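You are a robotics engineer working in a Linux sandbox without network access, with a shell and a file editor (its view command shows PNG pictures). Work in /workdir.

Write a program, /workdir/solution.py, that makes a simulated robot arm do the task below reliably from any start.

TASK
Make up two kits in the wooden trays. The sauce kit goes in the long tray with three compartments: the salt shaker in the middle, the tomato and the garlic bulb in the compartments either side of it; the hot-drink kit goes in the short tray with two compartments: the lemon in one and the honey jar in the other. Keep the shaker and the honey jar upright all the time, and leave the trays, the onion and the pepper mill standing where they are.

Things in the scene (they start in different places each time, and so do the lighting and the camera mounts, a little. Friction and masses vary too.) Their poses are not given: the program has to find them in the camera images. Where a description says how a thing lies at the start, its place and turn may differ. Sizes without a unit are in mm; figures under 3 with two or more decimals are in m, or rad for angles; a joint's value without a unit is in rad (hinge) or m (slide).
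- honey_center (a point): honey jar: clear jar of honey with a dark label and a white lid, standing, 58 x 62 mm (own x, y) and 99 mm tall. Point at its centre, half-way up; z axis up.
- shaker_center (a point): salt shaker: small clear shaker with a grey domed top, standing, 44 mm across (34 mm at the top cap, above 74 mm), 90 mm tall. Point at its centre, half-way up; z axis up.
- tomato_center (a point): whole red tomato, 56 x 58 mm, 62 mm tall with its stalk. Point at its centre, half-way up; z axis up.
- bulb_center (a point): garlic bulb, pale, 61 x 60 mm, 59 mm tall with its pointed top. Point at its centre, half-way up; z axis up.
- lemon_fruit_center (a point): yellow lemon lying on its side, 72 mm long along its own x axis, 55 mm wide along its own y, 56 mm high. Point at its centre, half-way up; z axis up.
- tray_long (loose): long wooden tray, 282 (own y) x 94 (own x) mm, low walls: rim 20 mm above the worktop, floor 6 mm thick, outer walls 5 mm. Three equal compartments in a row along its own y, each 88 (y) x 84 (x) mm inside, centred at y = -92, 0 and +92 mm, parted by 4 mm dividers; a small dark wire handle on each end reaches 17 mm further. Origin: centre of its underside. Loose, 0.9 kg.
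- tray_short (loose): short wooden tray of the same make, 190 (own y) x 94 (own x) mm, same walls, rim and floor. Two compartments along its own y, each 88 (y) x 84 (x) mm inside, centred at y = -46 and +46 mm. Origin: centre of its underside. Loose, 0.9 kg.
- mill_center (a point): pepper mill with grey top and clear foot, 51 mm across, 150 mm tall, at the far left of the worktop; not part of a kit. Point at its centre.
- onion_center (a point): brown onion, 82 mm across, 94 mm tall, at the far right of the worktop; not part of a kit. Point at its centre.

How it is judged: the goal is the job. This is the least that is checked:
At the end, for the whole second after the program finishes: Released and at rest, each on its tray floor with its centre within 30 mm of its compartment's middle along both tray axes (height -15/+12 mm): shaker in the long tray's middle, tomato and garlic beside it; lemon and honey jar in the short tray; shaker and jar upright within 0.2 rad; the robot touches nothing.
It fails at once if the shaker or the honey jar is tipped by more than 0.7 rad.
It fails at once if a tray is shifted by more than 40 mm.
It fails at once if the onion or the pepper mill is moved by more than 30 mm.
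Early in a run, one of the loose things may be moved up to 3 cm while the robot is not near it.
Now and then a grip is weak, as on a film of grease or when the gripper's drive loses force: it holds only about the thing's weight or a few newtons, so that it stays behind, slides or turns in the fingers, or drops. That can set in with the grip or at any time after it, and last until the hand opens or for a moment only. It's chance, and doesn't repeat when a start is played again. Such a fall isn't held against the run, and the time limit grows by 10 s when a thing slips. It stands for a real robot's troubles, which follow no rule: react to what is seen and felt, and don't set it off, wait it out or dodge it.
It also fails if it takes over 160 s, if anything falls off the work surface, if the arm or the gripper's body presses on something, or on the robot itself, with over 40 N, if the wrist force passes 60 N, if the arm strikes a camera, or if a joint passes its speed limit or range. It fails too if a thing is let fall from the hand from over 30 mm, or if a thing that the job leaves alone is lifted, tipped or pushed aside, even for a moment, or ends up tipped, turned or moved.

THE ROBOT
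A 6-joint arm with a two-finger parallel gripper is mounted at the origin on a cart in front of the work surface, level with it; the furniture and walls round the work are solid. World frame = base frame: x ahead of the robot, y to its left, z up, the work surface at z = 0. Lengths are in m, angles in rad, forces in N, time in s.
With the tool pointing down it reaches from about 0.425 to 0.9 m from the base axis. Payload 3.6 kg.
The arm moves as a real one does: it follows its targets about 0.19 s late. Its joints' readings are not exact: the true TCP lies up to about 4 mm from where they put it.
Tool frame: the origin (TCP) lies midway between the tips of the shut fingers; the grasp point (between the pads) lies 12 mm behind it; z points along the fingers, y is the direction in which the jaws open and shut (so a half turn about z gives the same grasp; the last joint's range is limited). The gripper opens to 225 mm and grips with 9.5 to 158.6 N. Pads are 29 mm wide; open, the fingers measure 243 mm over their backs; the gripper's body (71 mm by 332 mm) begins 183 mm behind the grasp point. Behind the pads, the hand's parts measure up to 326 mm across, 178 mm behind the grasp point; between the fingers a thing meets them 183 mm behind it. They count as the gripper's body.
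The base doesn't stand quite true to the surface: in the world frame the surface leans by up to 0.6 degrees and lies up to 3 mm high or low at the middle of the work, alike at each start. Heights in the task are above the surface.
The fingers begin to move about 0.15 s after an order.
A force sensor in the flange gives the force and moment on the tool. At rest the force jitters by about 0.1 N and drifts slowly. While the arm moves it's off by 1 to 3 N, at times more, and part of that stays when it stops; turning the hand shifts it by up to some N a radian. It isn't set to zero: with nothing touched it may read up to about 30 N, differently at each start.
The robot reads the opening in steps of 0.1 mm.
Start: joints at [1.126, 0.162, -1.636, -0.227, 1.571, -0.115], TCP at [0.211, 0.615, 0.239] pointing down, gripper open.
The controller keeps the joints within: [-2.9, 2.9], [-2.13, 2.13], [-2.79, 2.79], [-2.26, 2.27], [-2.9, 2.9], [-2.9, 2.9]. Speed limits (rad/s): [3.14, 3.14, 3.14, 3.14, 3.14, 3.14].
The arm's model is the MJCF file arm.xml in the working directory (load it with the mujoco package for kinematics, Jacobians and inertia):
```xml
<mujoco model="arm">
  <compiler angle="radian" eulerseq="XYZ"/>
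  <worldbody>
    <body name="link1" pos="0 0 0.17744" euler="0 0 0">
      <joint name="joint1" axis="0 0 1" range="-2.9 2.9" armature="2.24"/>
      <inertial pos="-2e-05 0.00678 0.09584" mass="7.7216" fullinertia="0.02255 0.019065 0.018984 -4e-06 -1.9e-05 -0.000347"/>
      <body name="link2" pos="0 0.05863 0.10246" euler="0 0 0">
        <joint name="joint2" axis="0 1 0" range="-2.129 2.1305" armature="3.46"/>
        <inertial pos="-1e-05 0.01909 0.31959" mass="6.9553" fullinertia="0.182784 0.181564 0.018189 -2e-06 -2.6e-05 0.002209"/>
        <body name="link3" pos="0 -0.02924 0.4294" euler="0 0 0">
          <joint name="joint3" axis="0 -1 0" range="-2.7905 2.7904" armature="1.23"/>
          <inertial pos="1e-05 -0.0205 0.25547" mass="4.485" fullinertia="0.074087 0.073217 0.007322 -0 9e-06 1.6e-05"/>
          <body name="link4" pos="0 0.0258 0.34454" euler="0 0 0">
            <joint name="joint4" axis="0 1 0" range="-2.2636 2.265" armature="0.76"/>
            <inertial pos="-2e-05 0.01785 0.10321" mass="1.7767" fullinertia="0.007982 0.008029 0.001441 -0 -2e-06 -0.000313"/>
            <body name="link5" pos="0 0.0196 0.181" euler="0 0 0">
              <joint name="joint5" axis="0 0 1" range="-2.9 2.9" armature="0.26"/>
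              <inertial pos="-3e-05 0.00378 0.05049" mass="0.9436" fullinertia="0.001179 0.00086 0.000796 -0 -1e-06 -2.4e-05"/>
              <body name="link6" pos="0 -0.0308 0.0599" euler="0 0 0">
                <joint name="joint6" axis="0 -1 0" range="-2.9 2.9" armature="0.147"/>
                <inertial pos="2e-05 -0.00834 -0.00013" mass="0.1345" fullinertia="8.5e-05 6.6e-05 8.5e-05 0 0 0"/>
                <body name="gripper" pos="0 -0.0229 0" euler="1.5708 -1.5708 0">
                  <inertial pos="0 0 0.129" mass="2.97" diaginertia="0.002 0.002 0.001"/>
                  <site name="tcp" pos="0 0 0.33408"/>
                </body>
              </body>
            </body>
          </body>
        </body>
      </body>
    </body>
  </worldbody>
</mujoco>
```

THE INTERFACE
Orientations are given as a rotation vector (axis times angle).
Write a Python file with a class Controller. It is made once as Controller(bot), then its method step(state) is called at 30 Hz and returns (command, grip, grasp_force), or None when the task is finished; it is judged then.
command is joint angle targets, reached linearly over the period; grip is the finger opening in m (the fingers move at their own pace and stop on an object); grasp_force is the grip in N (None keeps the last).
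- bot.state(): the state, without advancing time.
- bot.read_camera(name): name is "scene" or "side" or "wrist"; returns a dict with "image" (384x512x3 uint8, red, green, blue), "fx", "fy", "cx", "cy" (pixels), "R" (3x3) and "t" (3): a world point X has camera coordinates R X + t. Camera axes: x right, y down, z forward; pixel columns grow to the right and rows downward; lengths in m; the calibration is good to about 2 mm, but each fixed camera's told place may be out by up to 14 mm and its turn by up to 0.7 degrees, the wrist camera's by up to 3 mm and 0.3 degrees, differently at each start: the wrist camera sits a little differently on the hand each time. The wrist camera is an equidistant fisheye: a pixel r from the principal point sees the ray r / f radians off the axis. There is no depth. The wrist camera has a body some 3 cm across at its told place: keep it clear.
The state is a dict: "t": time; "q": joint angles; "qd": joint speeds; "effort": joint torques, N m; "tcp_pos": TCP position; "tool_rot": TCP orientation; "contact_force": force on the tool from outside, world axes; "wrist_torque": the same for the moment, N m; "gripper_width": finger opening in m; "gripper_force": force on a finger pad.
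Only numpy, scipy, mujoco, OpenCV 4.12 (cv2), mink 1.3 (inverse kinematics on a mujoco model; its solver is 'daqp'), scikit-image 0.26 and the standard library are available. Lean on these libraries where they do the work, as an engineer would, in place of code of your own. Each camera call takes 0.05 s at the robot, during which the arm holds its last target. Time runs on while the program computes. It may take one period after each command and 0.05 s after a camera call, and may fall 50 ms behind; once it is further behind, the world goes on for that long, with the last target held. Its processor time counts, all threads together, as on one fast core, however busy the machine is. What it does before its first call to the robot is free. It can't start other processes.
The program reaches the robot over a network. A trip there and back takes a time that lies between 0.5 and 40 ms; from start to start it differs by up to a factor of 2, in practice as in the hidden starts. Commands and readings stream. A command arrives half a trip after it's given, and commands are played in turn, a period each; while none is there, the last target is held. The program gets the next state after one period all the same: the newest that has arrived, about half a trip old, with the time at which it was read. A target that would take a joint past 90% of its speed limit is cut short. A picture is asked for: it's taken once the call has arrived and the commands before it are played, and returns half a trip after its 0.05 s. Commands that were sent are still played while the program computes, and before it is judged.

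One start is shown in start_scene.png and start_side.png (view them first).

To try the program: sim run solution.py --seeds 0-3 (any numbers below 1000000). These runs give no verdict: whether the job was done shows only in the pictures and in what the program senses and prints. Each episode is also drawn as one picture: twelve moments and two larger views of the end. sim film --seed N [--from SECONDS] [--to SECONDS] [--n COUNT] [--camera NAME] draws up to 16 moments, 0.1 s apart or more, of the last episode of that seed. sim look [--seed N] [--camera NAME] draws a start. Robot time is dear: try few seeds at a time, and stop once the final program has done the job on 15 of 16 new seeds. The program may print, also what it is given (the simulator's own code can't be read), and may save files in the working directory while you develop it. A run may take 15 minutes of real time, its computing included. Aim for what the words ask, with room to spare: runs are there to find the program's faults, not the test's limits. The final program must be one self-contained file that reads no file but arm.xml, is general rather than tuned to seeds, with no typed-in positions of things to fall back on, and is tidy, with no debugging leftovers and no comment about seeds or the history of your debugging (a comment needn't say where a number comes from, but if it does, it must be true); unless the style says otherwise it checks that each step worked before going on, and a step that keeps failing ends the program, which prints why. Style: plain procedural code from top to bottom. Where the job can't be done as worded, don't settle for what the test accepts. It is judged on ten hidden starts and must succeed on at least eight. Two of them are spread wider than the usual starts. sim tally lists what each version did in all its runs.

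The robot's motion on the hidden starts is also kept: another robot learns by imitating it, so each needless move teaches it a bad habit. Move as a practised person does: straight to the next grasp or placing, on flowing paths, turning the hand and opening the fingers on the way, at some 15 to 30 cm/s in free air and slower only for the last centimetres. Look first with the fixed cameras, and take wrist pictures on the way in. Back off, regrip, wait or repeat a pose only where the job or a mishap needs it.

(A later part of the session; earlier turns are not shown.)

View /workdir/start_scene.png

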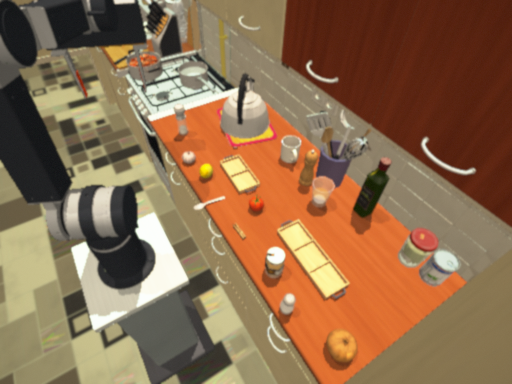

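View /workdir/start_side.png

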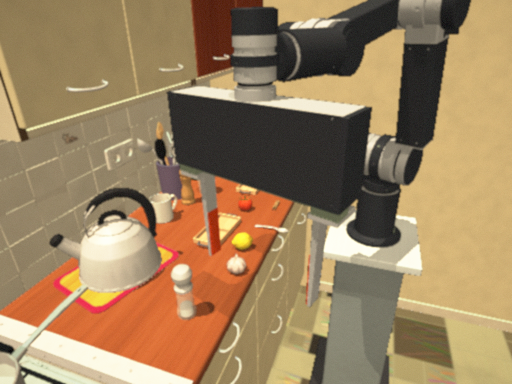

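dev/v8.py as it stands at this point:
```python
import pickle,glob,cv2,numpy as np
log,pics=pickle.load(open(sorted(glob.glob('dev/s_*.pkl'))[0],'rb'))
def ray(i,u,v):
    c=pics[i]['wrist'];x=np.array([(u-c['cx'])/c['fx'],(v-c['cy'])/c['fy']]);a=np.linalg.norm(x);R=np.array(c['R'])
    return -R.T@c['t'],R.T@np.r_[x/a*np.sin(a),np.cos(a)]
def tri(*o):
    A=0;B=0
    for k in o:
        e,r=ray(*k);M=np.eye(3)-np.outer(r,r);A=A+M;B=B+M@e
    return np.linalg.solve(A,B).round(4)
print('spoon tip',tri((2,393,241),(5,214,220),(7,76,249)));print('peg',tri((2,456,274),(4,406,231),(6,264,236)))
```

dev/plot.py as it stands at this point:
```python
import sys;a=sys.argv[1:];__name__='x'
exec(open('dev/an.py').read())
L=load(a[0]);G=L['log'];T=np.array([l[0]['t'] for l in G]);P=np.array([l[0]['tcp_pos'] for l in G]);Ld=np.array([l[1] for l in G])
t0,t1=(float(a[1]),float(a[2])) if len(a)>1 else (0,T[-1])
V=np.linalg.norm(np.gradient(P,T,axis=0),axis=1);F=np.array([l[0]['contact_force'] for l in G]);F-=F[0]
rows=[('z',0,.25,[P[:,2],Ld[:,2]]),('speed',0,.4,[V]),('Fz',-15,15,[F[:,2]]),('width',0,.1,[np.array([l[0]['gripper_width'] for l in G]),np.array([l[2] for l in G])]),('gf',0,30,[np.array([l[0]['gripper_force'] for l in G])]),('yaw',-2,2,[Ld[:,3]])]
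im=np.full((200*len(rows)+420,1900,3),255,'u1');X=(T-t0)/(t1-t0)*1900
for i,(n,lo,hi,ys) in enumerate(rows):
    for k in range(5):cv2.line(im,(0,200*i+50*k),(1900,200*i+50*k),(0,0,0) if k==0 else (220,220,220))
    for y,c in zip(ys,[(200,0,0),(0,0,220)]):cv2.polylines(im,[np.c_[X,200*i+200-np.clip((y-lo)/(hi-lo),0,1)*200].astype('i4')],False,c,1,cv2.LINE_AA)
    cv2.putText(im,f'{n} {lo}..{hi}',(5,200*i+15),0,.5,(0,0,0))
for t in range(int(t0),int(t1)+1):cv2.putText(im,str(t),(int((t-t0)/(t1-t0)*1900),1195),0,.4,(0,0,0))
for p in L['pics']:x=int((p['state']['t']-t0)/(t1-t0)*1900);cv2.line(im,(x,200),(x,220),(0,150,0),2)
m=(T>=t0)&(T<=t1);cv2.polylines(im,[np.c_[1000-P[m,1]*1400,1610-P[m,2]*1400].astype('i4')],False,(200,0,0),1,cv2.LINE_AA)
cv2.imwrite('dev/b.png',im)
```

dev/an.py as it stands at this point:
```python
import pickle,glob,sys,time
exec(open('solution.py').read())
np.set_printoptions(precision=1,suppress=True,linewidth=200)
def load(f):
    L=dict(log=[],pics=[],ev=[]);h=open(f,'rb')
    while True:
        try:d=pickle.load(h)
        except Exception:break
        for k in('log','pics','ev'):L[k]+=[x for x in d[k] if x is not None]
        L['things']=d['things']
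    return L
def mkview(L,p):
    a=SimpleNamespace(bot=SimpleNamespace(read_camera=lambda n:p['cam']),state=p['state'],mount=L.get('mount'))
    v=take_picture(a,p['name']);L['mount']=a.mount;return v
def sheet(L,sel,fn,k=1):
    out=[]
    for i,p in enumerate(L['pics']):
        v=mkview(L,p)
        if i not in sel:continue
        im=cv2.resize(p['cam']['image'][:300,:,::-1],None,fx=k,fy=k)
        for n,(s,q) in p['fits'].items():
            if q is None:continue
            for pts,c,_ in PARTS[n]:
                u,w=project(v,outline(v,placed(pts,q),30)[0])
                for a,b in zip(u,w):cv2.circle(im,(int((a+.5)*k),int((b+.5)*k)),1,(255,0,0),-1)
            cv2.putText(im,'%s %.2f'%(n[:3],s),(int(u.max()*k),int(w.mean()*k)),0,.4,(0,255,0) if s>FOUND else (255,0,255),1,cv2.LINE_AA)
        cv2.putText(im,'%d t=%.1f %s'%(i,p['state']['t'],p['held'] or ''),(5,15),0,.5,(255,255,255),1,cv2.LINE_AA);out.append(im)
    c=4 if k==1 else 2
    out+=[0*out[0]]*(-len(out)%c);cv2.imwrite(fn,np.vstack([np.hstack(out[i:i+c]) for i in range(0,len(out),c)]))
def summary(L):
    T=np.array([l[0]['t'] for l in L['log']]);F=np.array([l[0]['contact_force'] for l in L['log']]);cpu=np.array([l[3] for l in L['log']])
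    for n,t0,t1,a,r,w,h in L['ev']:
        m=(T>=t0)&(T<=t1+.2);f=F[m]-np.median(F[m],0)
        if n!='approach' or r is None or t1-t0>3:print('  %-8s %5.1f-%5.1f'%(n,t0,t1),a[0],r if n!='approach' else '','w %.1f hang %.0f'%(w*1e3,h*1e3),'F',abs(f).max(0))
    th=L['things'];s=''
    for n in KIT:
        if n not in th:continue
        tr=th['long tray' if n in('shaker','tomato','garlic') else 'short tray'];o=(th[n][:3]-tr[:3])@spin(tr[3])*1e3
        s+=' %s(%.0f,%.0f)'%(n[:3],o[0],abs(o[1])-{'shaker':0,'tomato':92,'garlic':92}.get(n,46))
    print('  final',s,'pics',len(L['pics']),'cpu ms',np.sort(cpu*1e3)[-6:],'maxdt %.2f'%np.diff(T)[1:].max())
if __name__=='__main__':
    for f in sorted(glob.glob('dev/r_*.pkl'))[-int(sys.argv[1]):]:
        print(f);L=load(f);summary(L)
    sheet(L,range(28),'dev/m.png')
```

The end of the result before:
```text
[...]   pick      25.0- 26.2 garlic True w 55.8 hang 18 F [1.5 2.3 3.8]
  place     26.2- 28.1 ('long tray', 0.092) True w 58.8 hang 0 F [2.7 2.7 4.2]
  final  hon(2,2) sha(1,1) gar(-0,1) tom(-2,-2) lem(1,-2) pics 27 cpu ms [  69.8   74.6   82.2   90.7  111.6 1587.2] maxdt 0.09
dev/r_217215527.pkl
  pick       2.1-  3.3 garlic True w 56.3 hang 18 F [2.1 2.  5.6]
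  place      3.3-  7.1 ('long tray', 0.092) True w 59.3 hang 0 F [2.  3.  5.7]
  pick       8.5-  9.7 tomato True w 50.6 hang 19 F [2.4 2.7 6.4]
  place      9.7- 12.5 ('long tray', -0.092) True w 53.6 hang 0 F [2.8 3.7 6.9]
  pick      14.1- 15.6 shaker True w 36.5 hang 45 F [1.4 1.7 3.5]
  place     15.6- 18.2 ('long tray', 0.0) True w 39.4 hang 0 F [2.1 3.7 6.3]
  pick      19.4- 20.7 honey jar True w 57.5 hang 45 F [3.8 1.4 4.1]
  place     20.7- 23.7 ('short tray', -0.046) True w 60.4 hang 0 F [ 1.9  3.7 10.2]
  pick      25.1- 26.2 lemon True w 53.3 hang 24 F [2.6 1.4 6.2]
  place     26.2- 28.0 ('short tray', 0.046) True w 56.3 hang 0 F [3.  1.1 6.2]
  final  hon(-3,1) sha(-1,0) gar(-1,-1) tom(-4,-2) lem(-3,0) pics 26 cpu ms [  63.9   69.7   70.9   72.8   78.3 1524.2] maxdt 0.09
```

```bash
cd /workdir; sed -i 's/(7,76,249)/(7,101,249)/' dev/v8.py; echo "print('bowl',tri((5,208,288),(4,287,286),(6,152,284)))" >> dev/v8.py; python dev/v8.py
python - <<'E'
__name__='x'
exec(open('dev/an.py').read())
L=load('dev/r_217056888.pkl');sheet(L,range(3,11),'dev/m0.png')
for l in L['log']:
    s=l[0]
    if 3.8<s['t']<4.8:print(round(s['t'],2),s['tcp_pos']*1e3,round(s['gripper_width']*1e3,1),round(s['gripper_force'],1),s['contact_force'])
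L=load('dev/r_217056868.pkl');sheet(L,range(17,25),'dev/m1.png')
for l in L['log']:
    s=l[0]
    if 20.7<s['t']<21.8:print(round(s['t'],2),s['tcp_pos']*1e3,round(s['gripper_width']*1e3,1),round(s['gripper_force'],1),s['contact_force'])
cv2.imwrite('dev/m.png',np.vstack([cv2.imread('dev/m0.png'),cv2.imread('dev/m1.png')]))
E
python dev/plot.py dev/r_217056868.pkl
```

View /workdir/dev/m.png

View /workdir/dev/b.png

```text
spoon tip [0.4073 0.091  0.0036]
peg [ 0.3854 -0.0605  0.0146]
bowl [ 0.2992  0.1046 -0.003 ]
3.81 [413.1 265.7  19.8] 51.9 0.2 [ -0.   -4.2 -17.8]
3.84 [413.2 265.8  19.8] 50.7 15.9 [ -0.7  -5.3 -16.3]
3.88 [413.2 265.8  19.8] 50.7 16.0 [ -1.   -5.7 -15.3]
3.91 [413.2 265.8  19.8] 50.7 16.0 [ -1.5  -6.1 -14.1]
3.94 [413.2 265.8  19.8] 50.7 16.0 [ -1.6  -5.8 -13.5]
3.98 [413.2 265.8  19.8] 50.7 16.0 [ -2.3  -6.2 -12.7]
4.01 [413.2 265.8  19.7] 50.4 7.2 [  0.1  -5.3 -17.5]
4.04 [413.2 265.8  19.7] 50.6 5.3 [ -0.3  -4.9 -17.4]
4.08 [413.2 265.8  19.7] 50.6 4.8 [ -0.2  -4.8 -17.5]
4.11 [413.2 265.8  19.7] 50.6 4.7 [ -0.3  -4.5 -17.5]
4.14 [413.2 265.8  19.7] 50.6 4.7 [ -0.4  -4.7 -17. ]
4.17 [412.6 265.5  19.7] 50.6 4.7 [  0.9  -3.7 -18.2]
4.21 [411.2 264.9  19.8] 50.6 4.7 [  0.6  -3.2 -19.3]
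4.24 [409.4 264.1  20.3] 50.6 4.7 [ -1.6  -4.9 -22.4]
4.28 [408.3 263.6  22. ] 50.6 4.7 [ -1.   -5.  -21.9]
4.31 [407.9 263.4  24.8] 50.6 4.7 [ -0.5  -4.8 -21.7]
4.34 [408.  263.5  28.5] 50.4 4.6 [ -0.1  -4.3 -20.7]
4.38 [408.2 263.5  32.9] 50.0 4.2 [ -0.5  -4.7 -20.1]
4.41 [408.4 263.6  37.8] 47.2 6.6 [ -0.9  -4.3 -18.2]
4.44 [408.7 263.8  43.2] 44.6 4.2 [ -0.2  -4.2 -18. ]
4.47 [409.  263.9  49. ] 41.1 4.6 [ -0.9  -4.1 -16.8]
4.51 [409.3 264.   55. ] 34.3 0.1 [ -1.7  -4.2 -18.1]
4.54 [409.5 264.1  60.9] 25.2 0.0 [ -1.1  -4.7 -18.5]
4.58 [409.9 264.2  66.9] 16.2 0.0 [ -1.   -3.8 -18.2]
4.61 [410.6 264.2  72.8] 8.3 0.0 [ -0.9  -5.3 -17.9]
4.64 [411.6 264.3  78.5] 4.2 0.0 [ -0.8  -4.9 -17.3]
4.67 [412.8 264.3  83.8] 2.1 0.0 [ -1.   -4.8 -16.7]
4.71 [414.2 264.3  88.7] 1.0 0.0 [ -0.7  -4.9 -16.6]
4.74 [415.9 264.3  93. ] 0.5 0.0 [ -0.5  -4.5 -16.9]
4.78 [417.7 264.3  96.6] 0.5 0.0 [  0.6  -4.7 -17.5]
20.73 [ 369.8 -243.6   48. ] 40.0 0.0 [-14.9   2.5  -4.1]
20.77 [ 369.7 -243.6   48. ] 36.1 18.6 [-14.7   2.2  -4.3]
20.8 [ 369.7 -243.6   47.9] 36.1 15.9 [-14.9   2.   -3. ]
20.83 [ 369.8 -243.7   47.9] 36.1 15.9 [-15.    2.2  -2.4]
20.87 [ 369.8 -243.7   47.9] 36.1 15.9 [-14.9   2.3  -1.8]
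20.9 [ 369.8 -243.7   47.9] 36.1 16.0 [-15.2   2.5  -1.3]
20.93 [ 369.8 -243.7   47.9] 36.1 16.0 [-15.3   2.6  -1.4]
20.97 [ 369.8 -243.7   48. ] 36.1 11.7 [-14.9   1.1   0.2]
21.0 [ 369.6 -243.8   47.9] 36.5 6.5 [-15.4   2.4  -2.6]
21.03 [ 369.6 -243.9   47.9] 36.5 5.7 [-15.5   2.6  -2.3]
21.07 [ 369.6 -243.8   47.9] 36.5 5.5 [-14.7   1.8  -1.2]
21.1 [ 369.  -243.3   47.8] 36.7 5.4 [-13.6   1.3  -2.2]
21.13 [ 367.6 -242.    47.6] 36.7 5.3 [-15.5   3.1  -5.3]
21.17 [ 366.4 -240.9   48.3] 36.5 5.3 [-16.    3.1  -6.8]
21.2 [ 365.9 -240.4   50.2] 36.0 5.3 [-15.3   2.4  -6.4]
21.23 [ 365.8 -240.3   53.2] 35.1 5.3 [-15.3   1.7  -5.8]
21.27 [ 365.9 -240.4   56.9] 34.1 5.3 [-15.8   2.4  -5.3]
21.3 [ 366.1 -240.5   61.2] 33.3 5.2 [-14.6   2.2  -5.7]
21.33 [ 366.2 -240.6   65.9] 33.1 5.3 [-15.4   2.7  -6.5]
21.37 [ 366.3 -240.8   71. ] 33.1 5.3 [-14.8   3.2  -5.5]
21.4 [ 366.6 -241.    76.4] 32.9 5.2 [-15.2   2.5  -5.2]
21.48 [ 369.1 -241.5   89.8] 16.4 0.0 [-15.4   2.   -1.3]
21.52 [ 370.3 -241.    94.1] 8.3 0.0 [-15.8   2.1  -1.6]
21.55 [ 371.5 -240.4   97.5] 4.2 0.0 [-17.    1.2  -3. ]
21.58 [ 373.2 -239.3  100.4] 2.1 0.0 [-17.9   1.5  -3. ]
21.62 [ 375.6 -237.9  103. ] 1.0 0.0 [-17.4   1.2  -4.1]
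21.65 [ 378.7 -236.1  105.5] 0.5 0.0 [-15.7   1.1  -5.2]
21.68 [ 382.7 -234.1  108.3] 0.5 0.0 [-16.3   1.7  -5.7]
21.72 [ 387.3 -232.2  111.5] 0.9 0.0 [-17.7   2.   -3.7]
21.75 [ 392.4 -230.3  114.7] 2.6 0.0 [-15.7   2.1  -3.1]
21.78 [ 397.2 -228.2  117.4] 3.4 0.0 [-14.3   2.5  -3.5]
```

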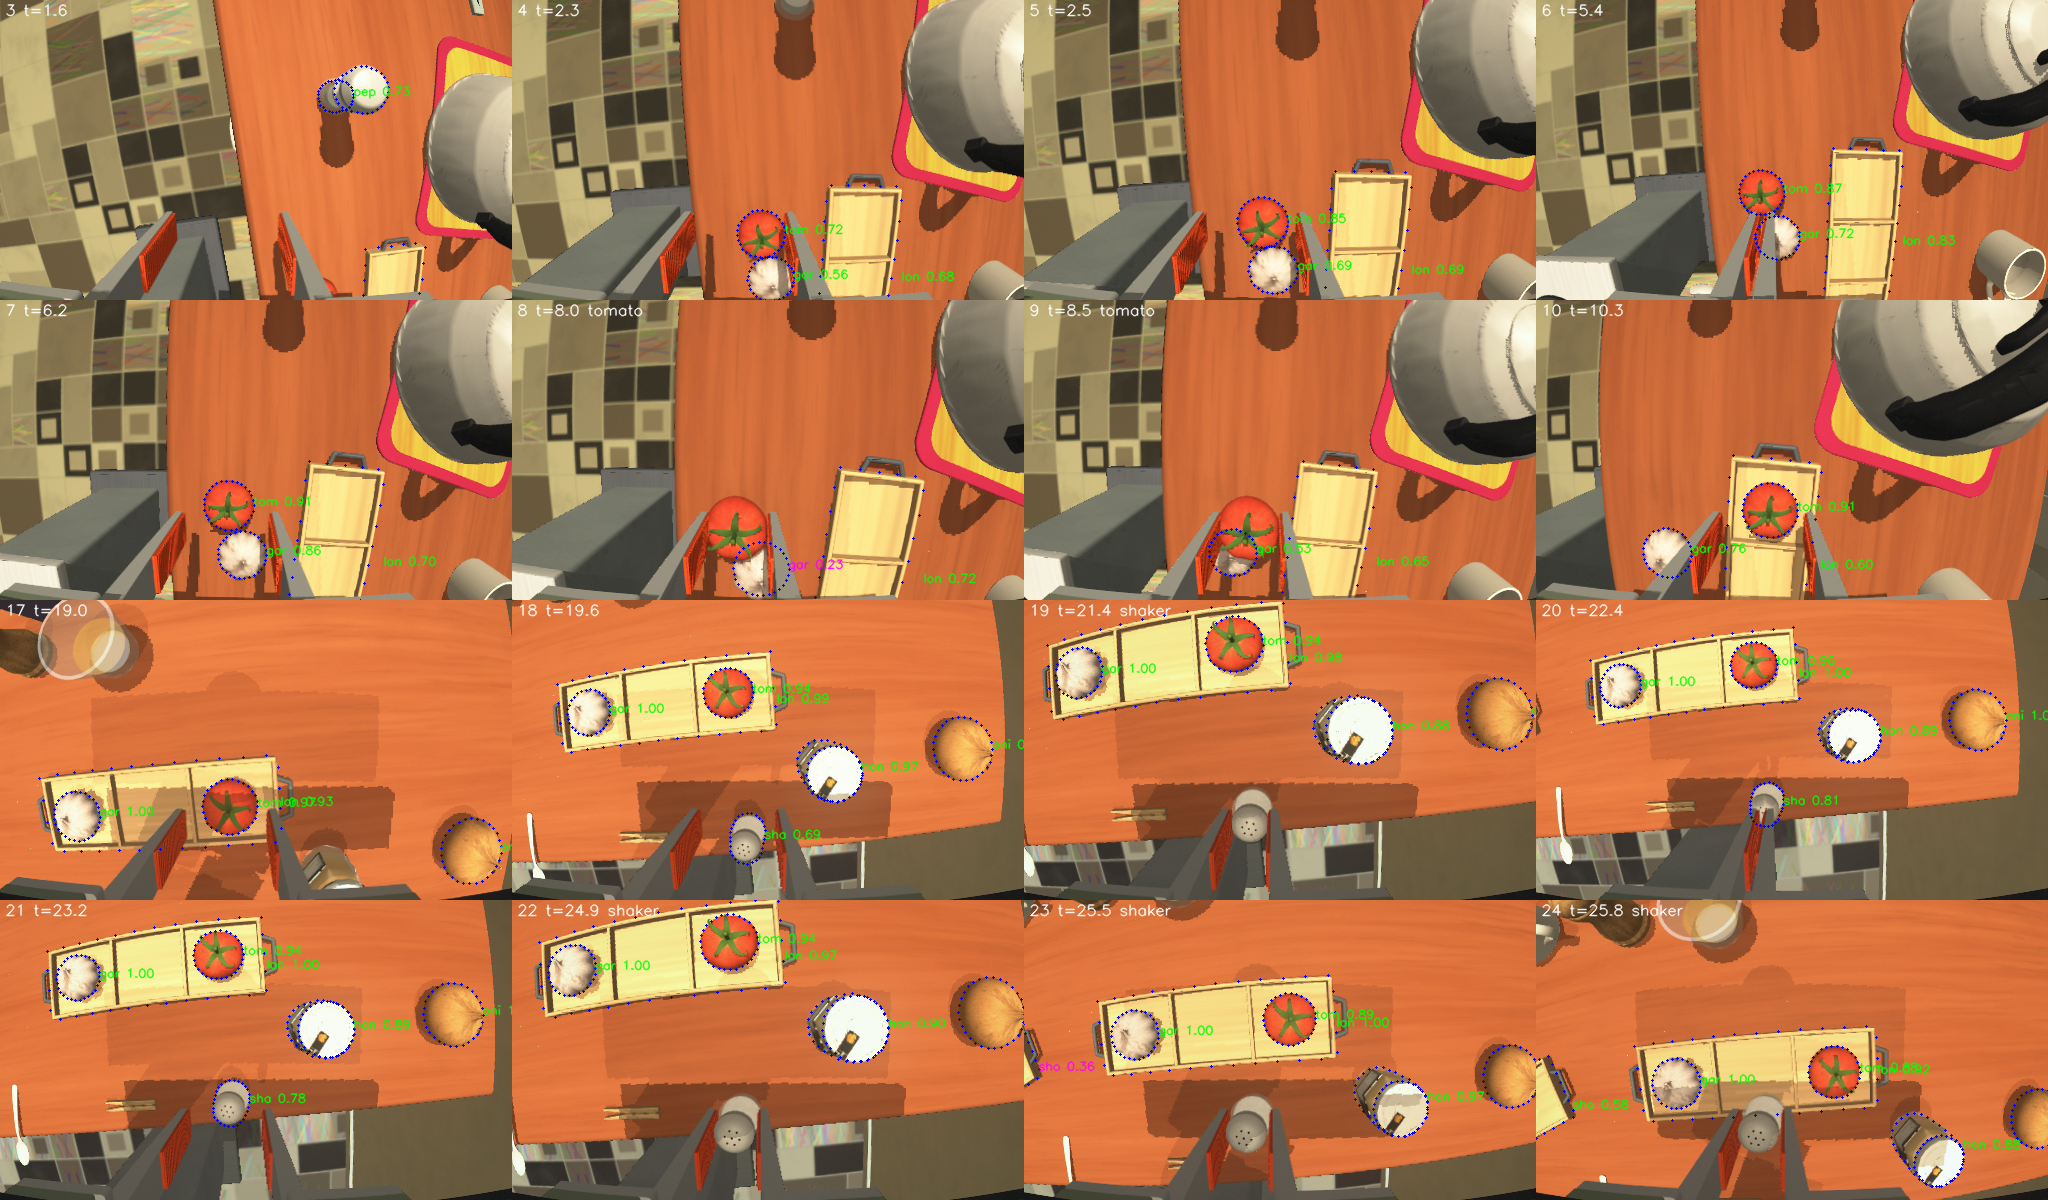

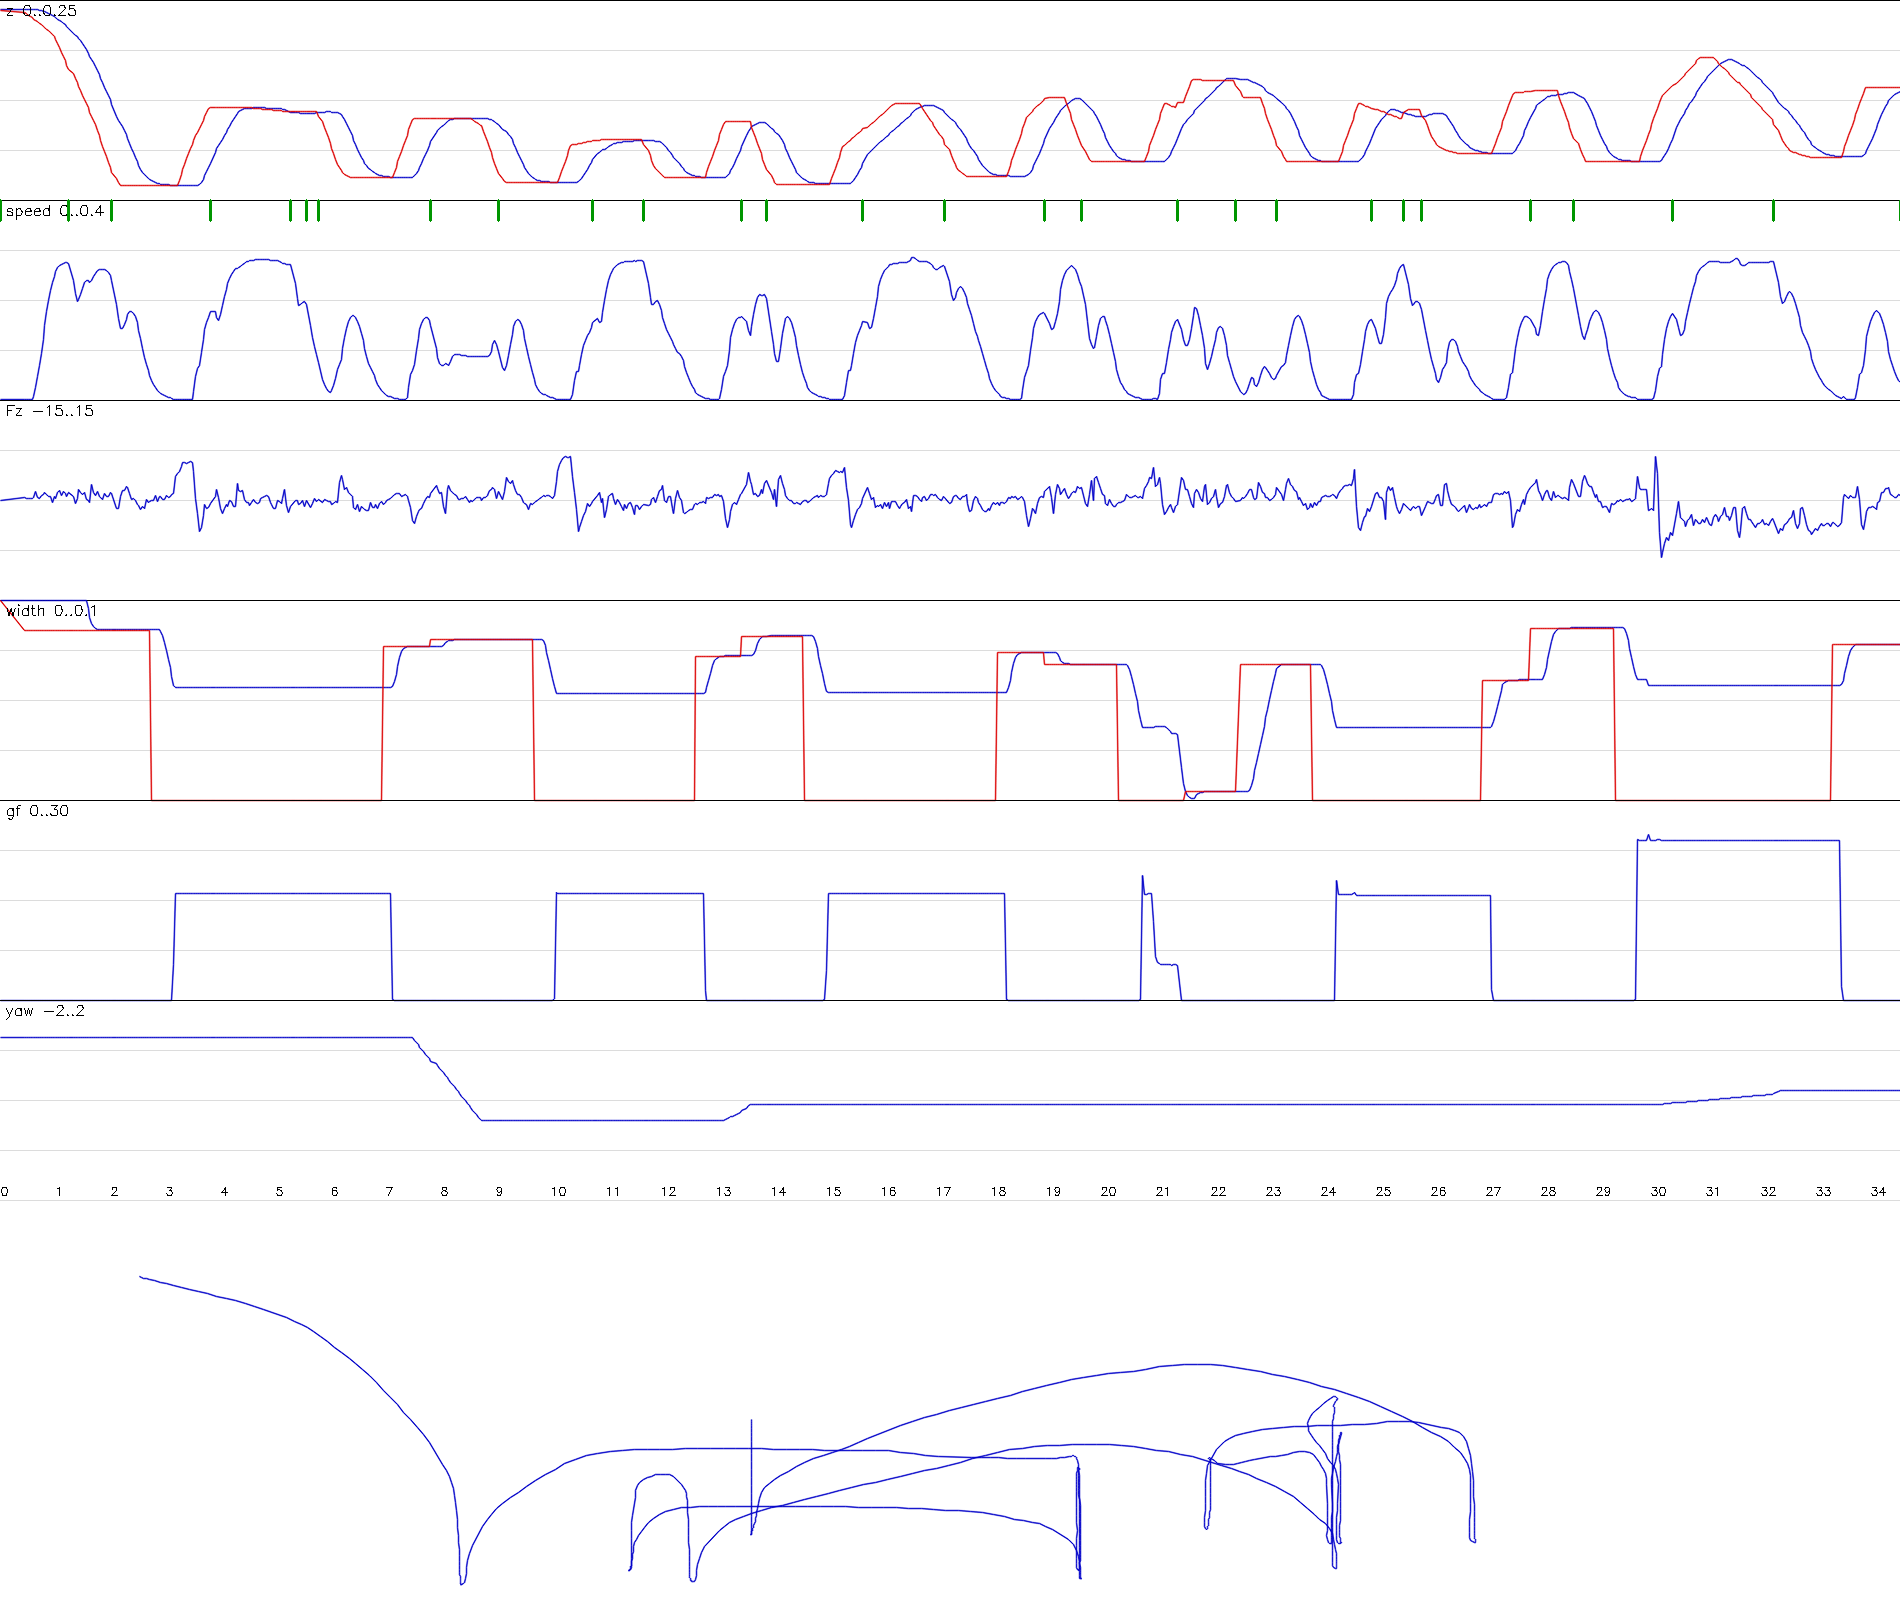

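```bash
cd /workdir; python - <<'E'
__name__='x'
exec(open('dev/an.py').read())
L=load('dev/r_217056868.pkl');G=L['log']
st=G[0][0];a=SimpleNamespace(joints=mink.Configuration(MODEL,st['q']),task=mink.FrameTask("tcp","site",1.,1.),grip=0,grip_force=0,forces=[],trail=deque([G[0][1]]*14,maxlen=14))
Q=[]
for l in G:
    a.lead=l[1];Q.append(next(tick(a))[0])
for t0 in(18.2,10.15):
  k=next(i for i,l in enumerate(G) if l[0]['t']>t0)
  for i in range(k,k+20):
    s=G[i][0];print(round(s['t'],2),(Q[i]-Q[k])[:4]*1e3,(s['q']-G[k][0]['q'])[:4]*1e3,(s['tcp_pos']-G[k][0]['tcp_pos'])*1e3,s['effort'][1:4],round(s['gripper_width']*1e3,1))
  print('err',(Q[k]-G[k][0]['q'])*1e3)
for i in (5,6,7,8,23,24):p=L['pics'][i];print(i,p['state']['t'],{n:round(f[0],2) for n,f in p['fits'].items()})
E
```

```text
18.23 [0. 0. 0. 0.] [0. 0. 0. 0.] [0. 0. 0.] [-23.1  14.7 -18.1] 53.6
18.26 [0. 0. 0. 0.] [ 0.   0.4 -0.2 -0.6] [ 0.   0.  -0.2] [-22.9  14.5 -18.3] 53.6
18.29 [0. 0. 0. 0.] [ 0.   0.6 -0.3 -1. ] [ 0.   0.  -0.3] [-22.7  14.5 -18.2] 53.9
18.32 [-0.  -0.3  0.1  0.4] [-0.   0.8 -0.3 -1.3] [ 0.1  0.  -0.3] [-22.3  14.2 -17.9] 56.4
18.36 [-0.  -1.1  0.5  1.6] [-0.   1.  -0.4 -1.6] [ 0.2  0.  -0.3] [-22.1  14.1 -17.9] 59.9
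18.39 [-0.  -2.7  1.3  4. ] [ 0.   1.1 -0.4 -1.8] [ 0.2  0.  -0.4] [-22.3  14.  -18. ] 63.8
18.43 [-0.  -5.4  2.7  8. ] [-0.   1.1 -0.5 -1.8] [ 0.2  0.1 -0.4] [-22.5  14.1 -17.9] 68.1
18.46 [-0.  -9.4  4.7 14.1] [-0.   1.1 -0.5 -1.8] [ 0.2  0.1 -0.4] [-25.1  14.7 -17.2] 71.1
18.49 [ -0.  -14.9   7.5  22.5] [ 0.   1.1 -0.5 -1.8] [ 0.2  0.1 -0.4] [-31.9  16.1 -15.6] 72.5
18.52 [ -0.  -22.3  11.4  33.7] [-0.   1.1 -0.5 -1.8] [ 0.2  0.1 -0.4] [-44.2  18.7 -12.4] 73.3
18.56 [ -0.  -31.3  16.4  47.7] [ 0.   1.1 -0.5 -1.8] [ 0.2  0.1 -0.4] [-63.9  23.1  -6.9] 73.7
18.59 [ -0.  -41.8  22.4  64.2] [-0.   1.  -0.4 -1.3] [ 0.1  0.2 -0.5] [-84.4  29.9  -1.9] 73.8
18.62 [ -0.  -53.2  29.4  82.6] [ 0.  -0.6 -0.5  2.6] [-0.9  0.8 -0.5] [-86.5  39.8  -2.6] 74.0
18.66 [ -0.  -65.4  37.1 102.6] [-0.  -4.1 -0.4  9.8] [-2.5  1.8 -0.2] [-87.   50.3  -3.3] 74.0
18.69 [ -0.1 -78.1  45.5 123.8] [ 0.  -9.4  1.  19.7] [-3.8  2.6  1.1] [-89.5  53.   -4.4] 74.0
18.73 [ -0.2 -91.1  54.1 146.1] [  0.  -16.3   4.4  31.3] [-4.3  2.9  3.9] [-86.8  51.4  -4.1] 74.0
18.76 [  -0.6 -104.2   62.7  169. ] [ -0.  -24.6   9.1  44.2] [-4.2  2.8  7.7] [-85.1  50.4  -3.3] 74.0
18.79 [  -1.2 -117.2   70.6  192. ] [  0.  -34.   14.7  58.7] [-3.9  2.7 12.3] [-83.9  50.3  -2.9] 74.0
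18.82 [  -2.4 -130.6   77.   214.3] [ -0.  -44.4  21.1  75.1] [-3.8  2.5 17.3] [-82.9  50.2  -2.6] 74.0
18.86 [  -4.5 -144.6   80.9  234.8] [ -0.  -55.5  28.1  93.1] [-3.7  2.5 22.7] [-81.7  50.1  -2.4] 74.0
err [-0.1  1.6 -0.8 -2.2  0.6 -0.1]
10.18 [0. 0. 0. 0.] [0. 0. 0. 0.] [0. 0. 0.] [ -1.8  10.4 -17.5] 53.0
10.21 [-0.  -1.3  0.6  1.9] [-0.   0.1 -0.  -0.1] [ 0. -0. -0.] [ -1.6  10.3 -17.5] 53.0
10.24 [-0.  -4.   1.8  5.8] [-0.   0.1 -0.  -0.2] [ 0. -0. -0.] [ -1.6  10.3 -17.4] 53.0
10.28 [-0.  -8.4  3.7 12.2] [-0.   0.1 -0.1 -0.3] [ 0. -0. -0.] [ -3.   10.6 -17.2] 53.0
10.31 [ -0.  -15.    6.7  21.7] [-0.   0.1 -0.1 -0.3] [ 0. -0. -0.] [ -8.5  11.4 -16. ] 53.0
10.34 [ -0.  -24.2  10.9  35. ] [-0.   0.1 -0.1 -0.3] [ 0. -0. -0.] [-19.9  13.6 -13.5] 53.0
10.38 [ -0.  -36.1  16.5  52.6] [-0.   0.1 -0.1 -0.3] [ 0. -0. -0.] [-39.5  17.4  -8.7] 53.0
10.41 [  0.4 -50.3  23.6  73.8] [-0.   0.  -0.1 -0.2] [ 0. -0. -0.] [-61.8  23.5  -2.1] 53.0
10.44 [  1.5 -65.7  31.7  97.4] [-0.  -1.7 -0.   2.8] [-0.7  0.2  0. ] [-64.4  33.1  -0.9] 53.0
10.47 [  3.8 -81.4  40.5 121.9] [-0.  -5.8 -0.  10.3] [-2.4  0.8  0. ] [-65.6  45.1  -1.6] 53.0
10.51 [  7.7 -96.6  49.7 146.3] [ -0.  -12.3   1.3  22. ] [-4.3  1.3  0.6] [-66.8  48.6  -4. ] 53.0
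10.54 [  13.4 -110.4   58.9  169.4] [ -0.  -20.8   4.5  35.9] [-5.3  1.4  2.3] [-66.2  48.6  -3.8] 53.0
10.57 [  21.5 -122.2   67.7  189.9] [ -0.  -31.2   9.4  51.8] [-5.6  1.5  5. ] [-64.3  48.   -3. ] 53.0
10.61 [  32.2 -131.3   75.7  207. ] [ -0.  -43.1  15.5  69.7] [-5.5  1.4  8.4] [-62.   47.5  -2.8] 53.0
10.64 [  45.6 -137.4   82.7  220. ] [  0.5 -55.9  22.5  89.3] [-5.2  1.5 12.2] [-59.9  47.3  -2.7] 53.0
10.68 [  61.2 -140.8   88.9  229.7] [  2.5 -69.   30.2 109.8] [-4.7  2.2 16.3] [-57.  47.  -3.] 53.0
10.71 [  78.8 -142.    94.6  236.6] [  6.3 -81.8  38.2 130.2] [-4.1  3.6 20.4] [-54.3  47.1  -3.5] 53.0
10.74 [  97.8 -141.2   99.9  241.2] [ 12.  -93.6  46.2 149.7] [-3.4  5.9 24.4] [-51.7  47.   -3.8] 53.0
10.78 [ 117.8 -138.9  105.2  244.1] [  19.8 -103.9   54.   167.6] [-2.4  9.1 28.2] [-49.8  47.   -4. ] 53.0
10.86 [ 138.6 -135.4  110.5  245.9] [  47.8 -121.7   71.6  202.4] [ 0.7 20.8 35.6] [-48.4  46.5  -4.8] 53.0
err [-0.   0.2 -0.2  0.2 -1.   1. ]
5 3.825 {'short tray': np.float64(0.51), 'pepper mill': np.float64(0.54)}
6 5.275 {'long tray': np.float64(0.44), 'short tray': np.float64(0.92), 'tomato': np.float64(0.83)}
7 5.5667 {'long tray': np.float64(0.31), 'short tray': np.float64(0.79), 'tomato': np.float64(0.87)}
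8 5.7833 {'long tray': np.float64(0.64), 'short tray': np.float64(0.66), 'tomato': np.float64(0.91), 'lemon': np.float64(0.74)}
23 25.5083 {'long tray': np.float64(1.0), 'short tray': np.float64(0.36), 'honey jar': np.float64(0.97), 'onion': np.float64(0.91), 'garlic': np.float64(1.0), 'tomato': np.float64(0.89)}
24 25.8333 {'long tray': np.float64(0.92), 'short tray': np.float64(0.58), 'honey jar': np.float64(0.88), 'onion': np.float64(0.82), 'garlic': np.float64(1.0), 'tomato': np.float64(0.88)}
```

```bash
cd /workdir; cat > dev/clear.py <<'E'
import sys;a=sys.argv[1:];__name__='x'
exec(open('dev/an.py').read())
for f in sorted(glob.glob('dev/r_*.pkl'))[-int(a[0]):]:
    L=load(f);G=L['log'];T=np.array([l[0]['t'] for l in G]);P=np.array([l[0]['tcp_pos'] for l in G]);W=np.array([l[0]['gripper_width'] for l in G])
    Rm=Rotation.from_rotvec([l[0]['tool_rot'] for l in G]).as_matrix();Y=np.arctan2(Rm[:,1,0],Rm[:,0,0])
    s=''
    for n,t0,t1,ar,r,w,h in L['ev']:
        if n=='pick' and r:
            g=ar[1];m=(T>=t0)&(T<=t1)&(P[:,2]<HEIGHT[ar[0]]-(.012 if ar[0] not in UPRIGHT else 0))
            e=(P[m]-g[:3])@spin(g[3]);s+=' %s %.0f/%.0f'%(ar[0][:3],abs(e[:,1]).max()*1e3,(W[m][0]-w)/2*1e3);nm=ar[0];hang=h
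        if n=='place' and r:
            k=np.searchsorted(T,t1);m=(T>t1-1.5)&(T<=t1)&(P[:,2]-hang<.022)&(np.linalg.norm(P-P[k],axis=1)<.05)
            if m.any():s+=' [%.0f]'%(np.linalg.norm(P[m,:2]-P[k,:2],axis=1).max()*1e3)
    # least distance from fingers / load to other things
    best=[];PT=np.array([p['state']['t'] for p in L['pics']])
    for i in range(len(G)):
        j=min(np.searchsorted(PT,T[i])+1,len(PT)-1);j0=max(j-2,2);held=G[i][4];th=L['pics'][j]['prior']
        sp=finger_spots(P[i],Y[i],W[i])
        for n,q in th.items():
            q0=L['pics'][j0]['prior'].get(n)
            if n==held or q0 is None or apart(q,q0)>.04 or (apart(q,P[i])<.02 and n in KIT):continue
            d=np.hypot(max(gap_to(n,q,sp).min(),0),max(P[i,2]-q[2]-HEIGHT[n],0));best.append((round(d*1e3),'fing',n,round(T[i],1)))
            if held and not(n in TRAY_HALF and gap_to(n,q,P[i,:2])==0 and min(abs(abs(((P[i]-q[:3])@spin(q[3]))[1])-o) for o in((0,.092) if n=='long tray' else (.046,)))<.012 and abs(((P[i]-q[:3])@spin(q[3]))[0])<.012):
                d=np.hypot(max(gap_to(n,q,P[i,:2])-WIDTH[held]/2,0),max(P[i,2]-G[i][5]-q[2]-HEIGHT[n],0));best.append((round(d*1e3),held,n,round(T[i],1)))
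    u={}
    for b in sorted(best):u.setdefault(b[1:3],b)
    print(f[6:-4],s,'\n     ',[(b[0],b[1][:4],b[2][:5],float(b[3])) for b in list(u.values())[:6]])
E
python dev/clear.py 6
```

```text
217056867  hon 1/14 [1] lem 2/13 [3] sha 1/16 [3] tom 2/13 [3] gar 2/15 [1] 
      [(5, 'fing', 'long ', 27.5), (8, 'fing', 'short', 11.9), (18, 'fing', 'honey', 7.6), (20, 'lemo', 'honey', 10.9), (24, 'fing', 'shake', 23.8), (25, 'garl', 'shake', 26.3)]
217056868  gar 1/14 [4] lem 2/14 [3] tom 3/14 [1] sha 1/16 sha 1/16 [2] hon 3/13 [3] 
      [(6, 'fing', 'long ', 7.1), (8, 'fing', 'short', 12.7), (11, 'fing', 'lemon', 33.7), (18, 'fing', 'garli', 27.6), (18, 'lemo', 'tomat', 11.8), (21, 'fing', 'tomat', 27.4)]
217056888  tom 1/15 tom 2/15 [4] gar 3/15 [1] lem 2/13 [4] hon 4/15 [2] sha 1/16 [3] 
      [(0, 'toma', 'garli', 4.3), (7, 'fing', 'long ', 9.6), (8, 'fing', 'short', 19.5), (14, 'fing', 'garli', 4.5), (21, 'fing', 'lemon', 26.3), (23, 'fing', 'shake', 17.6)]
217056931  gar 1/14 [5] tom 1/13 [2] hon 4/15 [1] lem 4/13 [3] sha 1/16 [3] 
      [(5, 'fing', 'long ', 7.7), (10, 'fing', 'short', 24.7), (15, 'fing', 'honey', 25.6), (18, 'fing', 'garli', 31.5), (19, 'toma', 'long ', 11.8), (22, 'fing', 'tomat', 31.4)]
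217188424  sha 0/16 [1] hon 1/12 [1] lem 3/13 [3] tom 2/14 [3] gar 1/15 [1] 
      [(6, 'fing', 'long ', 28.1), (8, 'fing', 'short', 17.3), (10, 'fing', 'lemon', 9.1), (19, 'garl', 'long ', 27.5), (19, 'lemo', 'honey', 16.2), (20, 'fing', 'shake', 27.2)]
217215527  gar 1/14 [4] tom 3/16 [3] sha 1/15 [2] hon 5/14 [2] lem 1/13 [4] 
      [(5, 'fing', 'short', 25.9), (6, 'fing', 'long ', 7.0), (15, 'fing', 'onion', 14.7), (15, 'lemo', 'short', 27.4), (18, 'toma', 'long ', 11.9), (23, 'hone', 'short', 23.0)]
```

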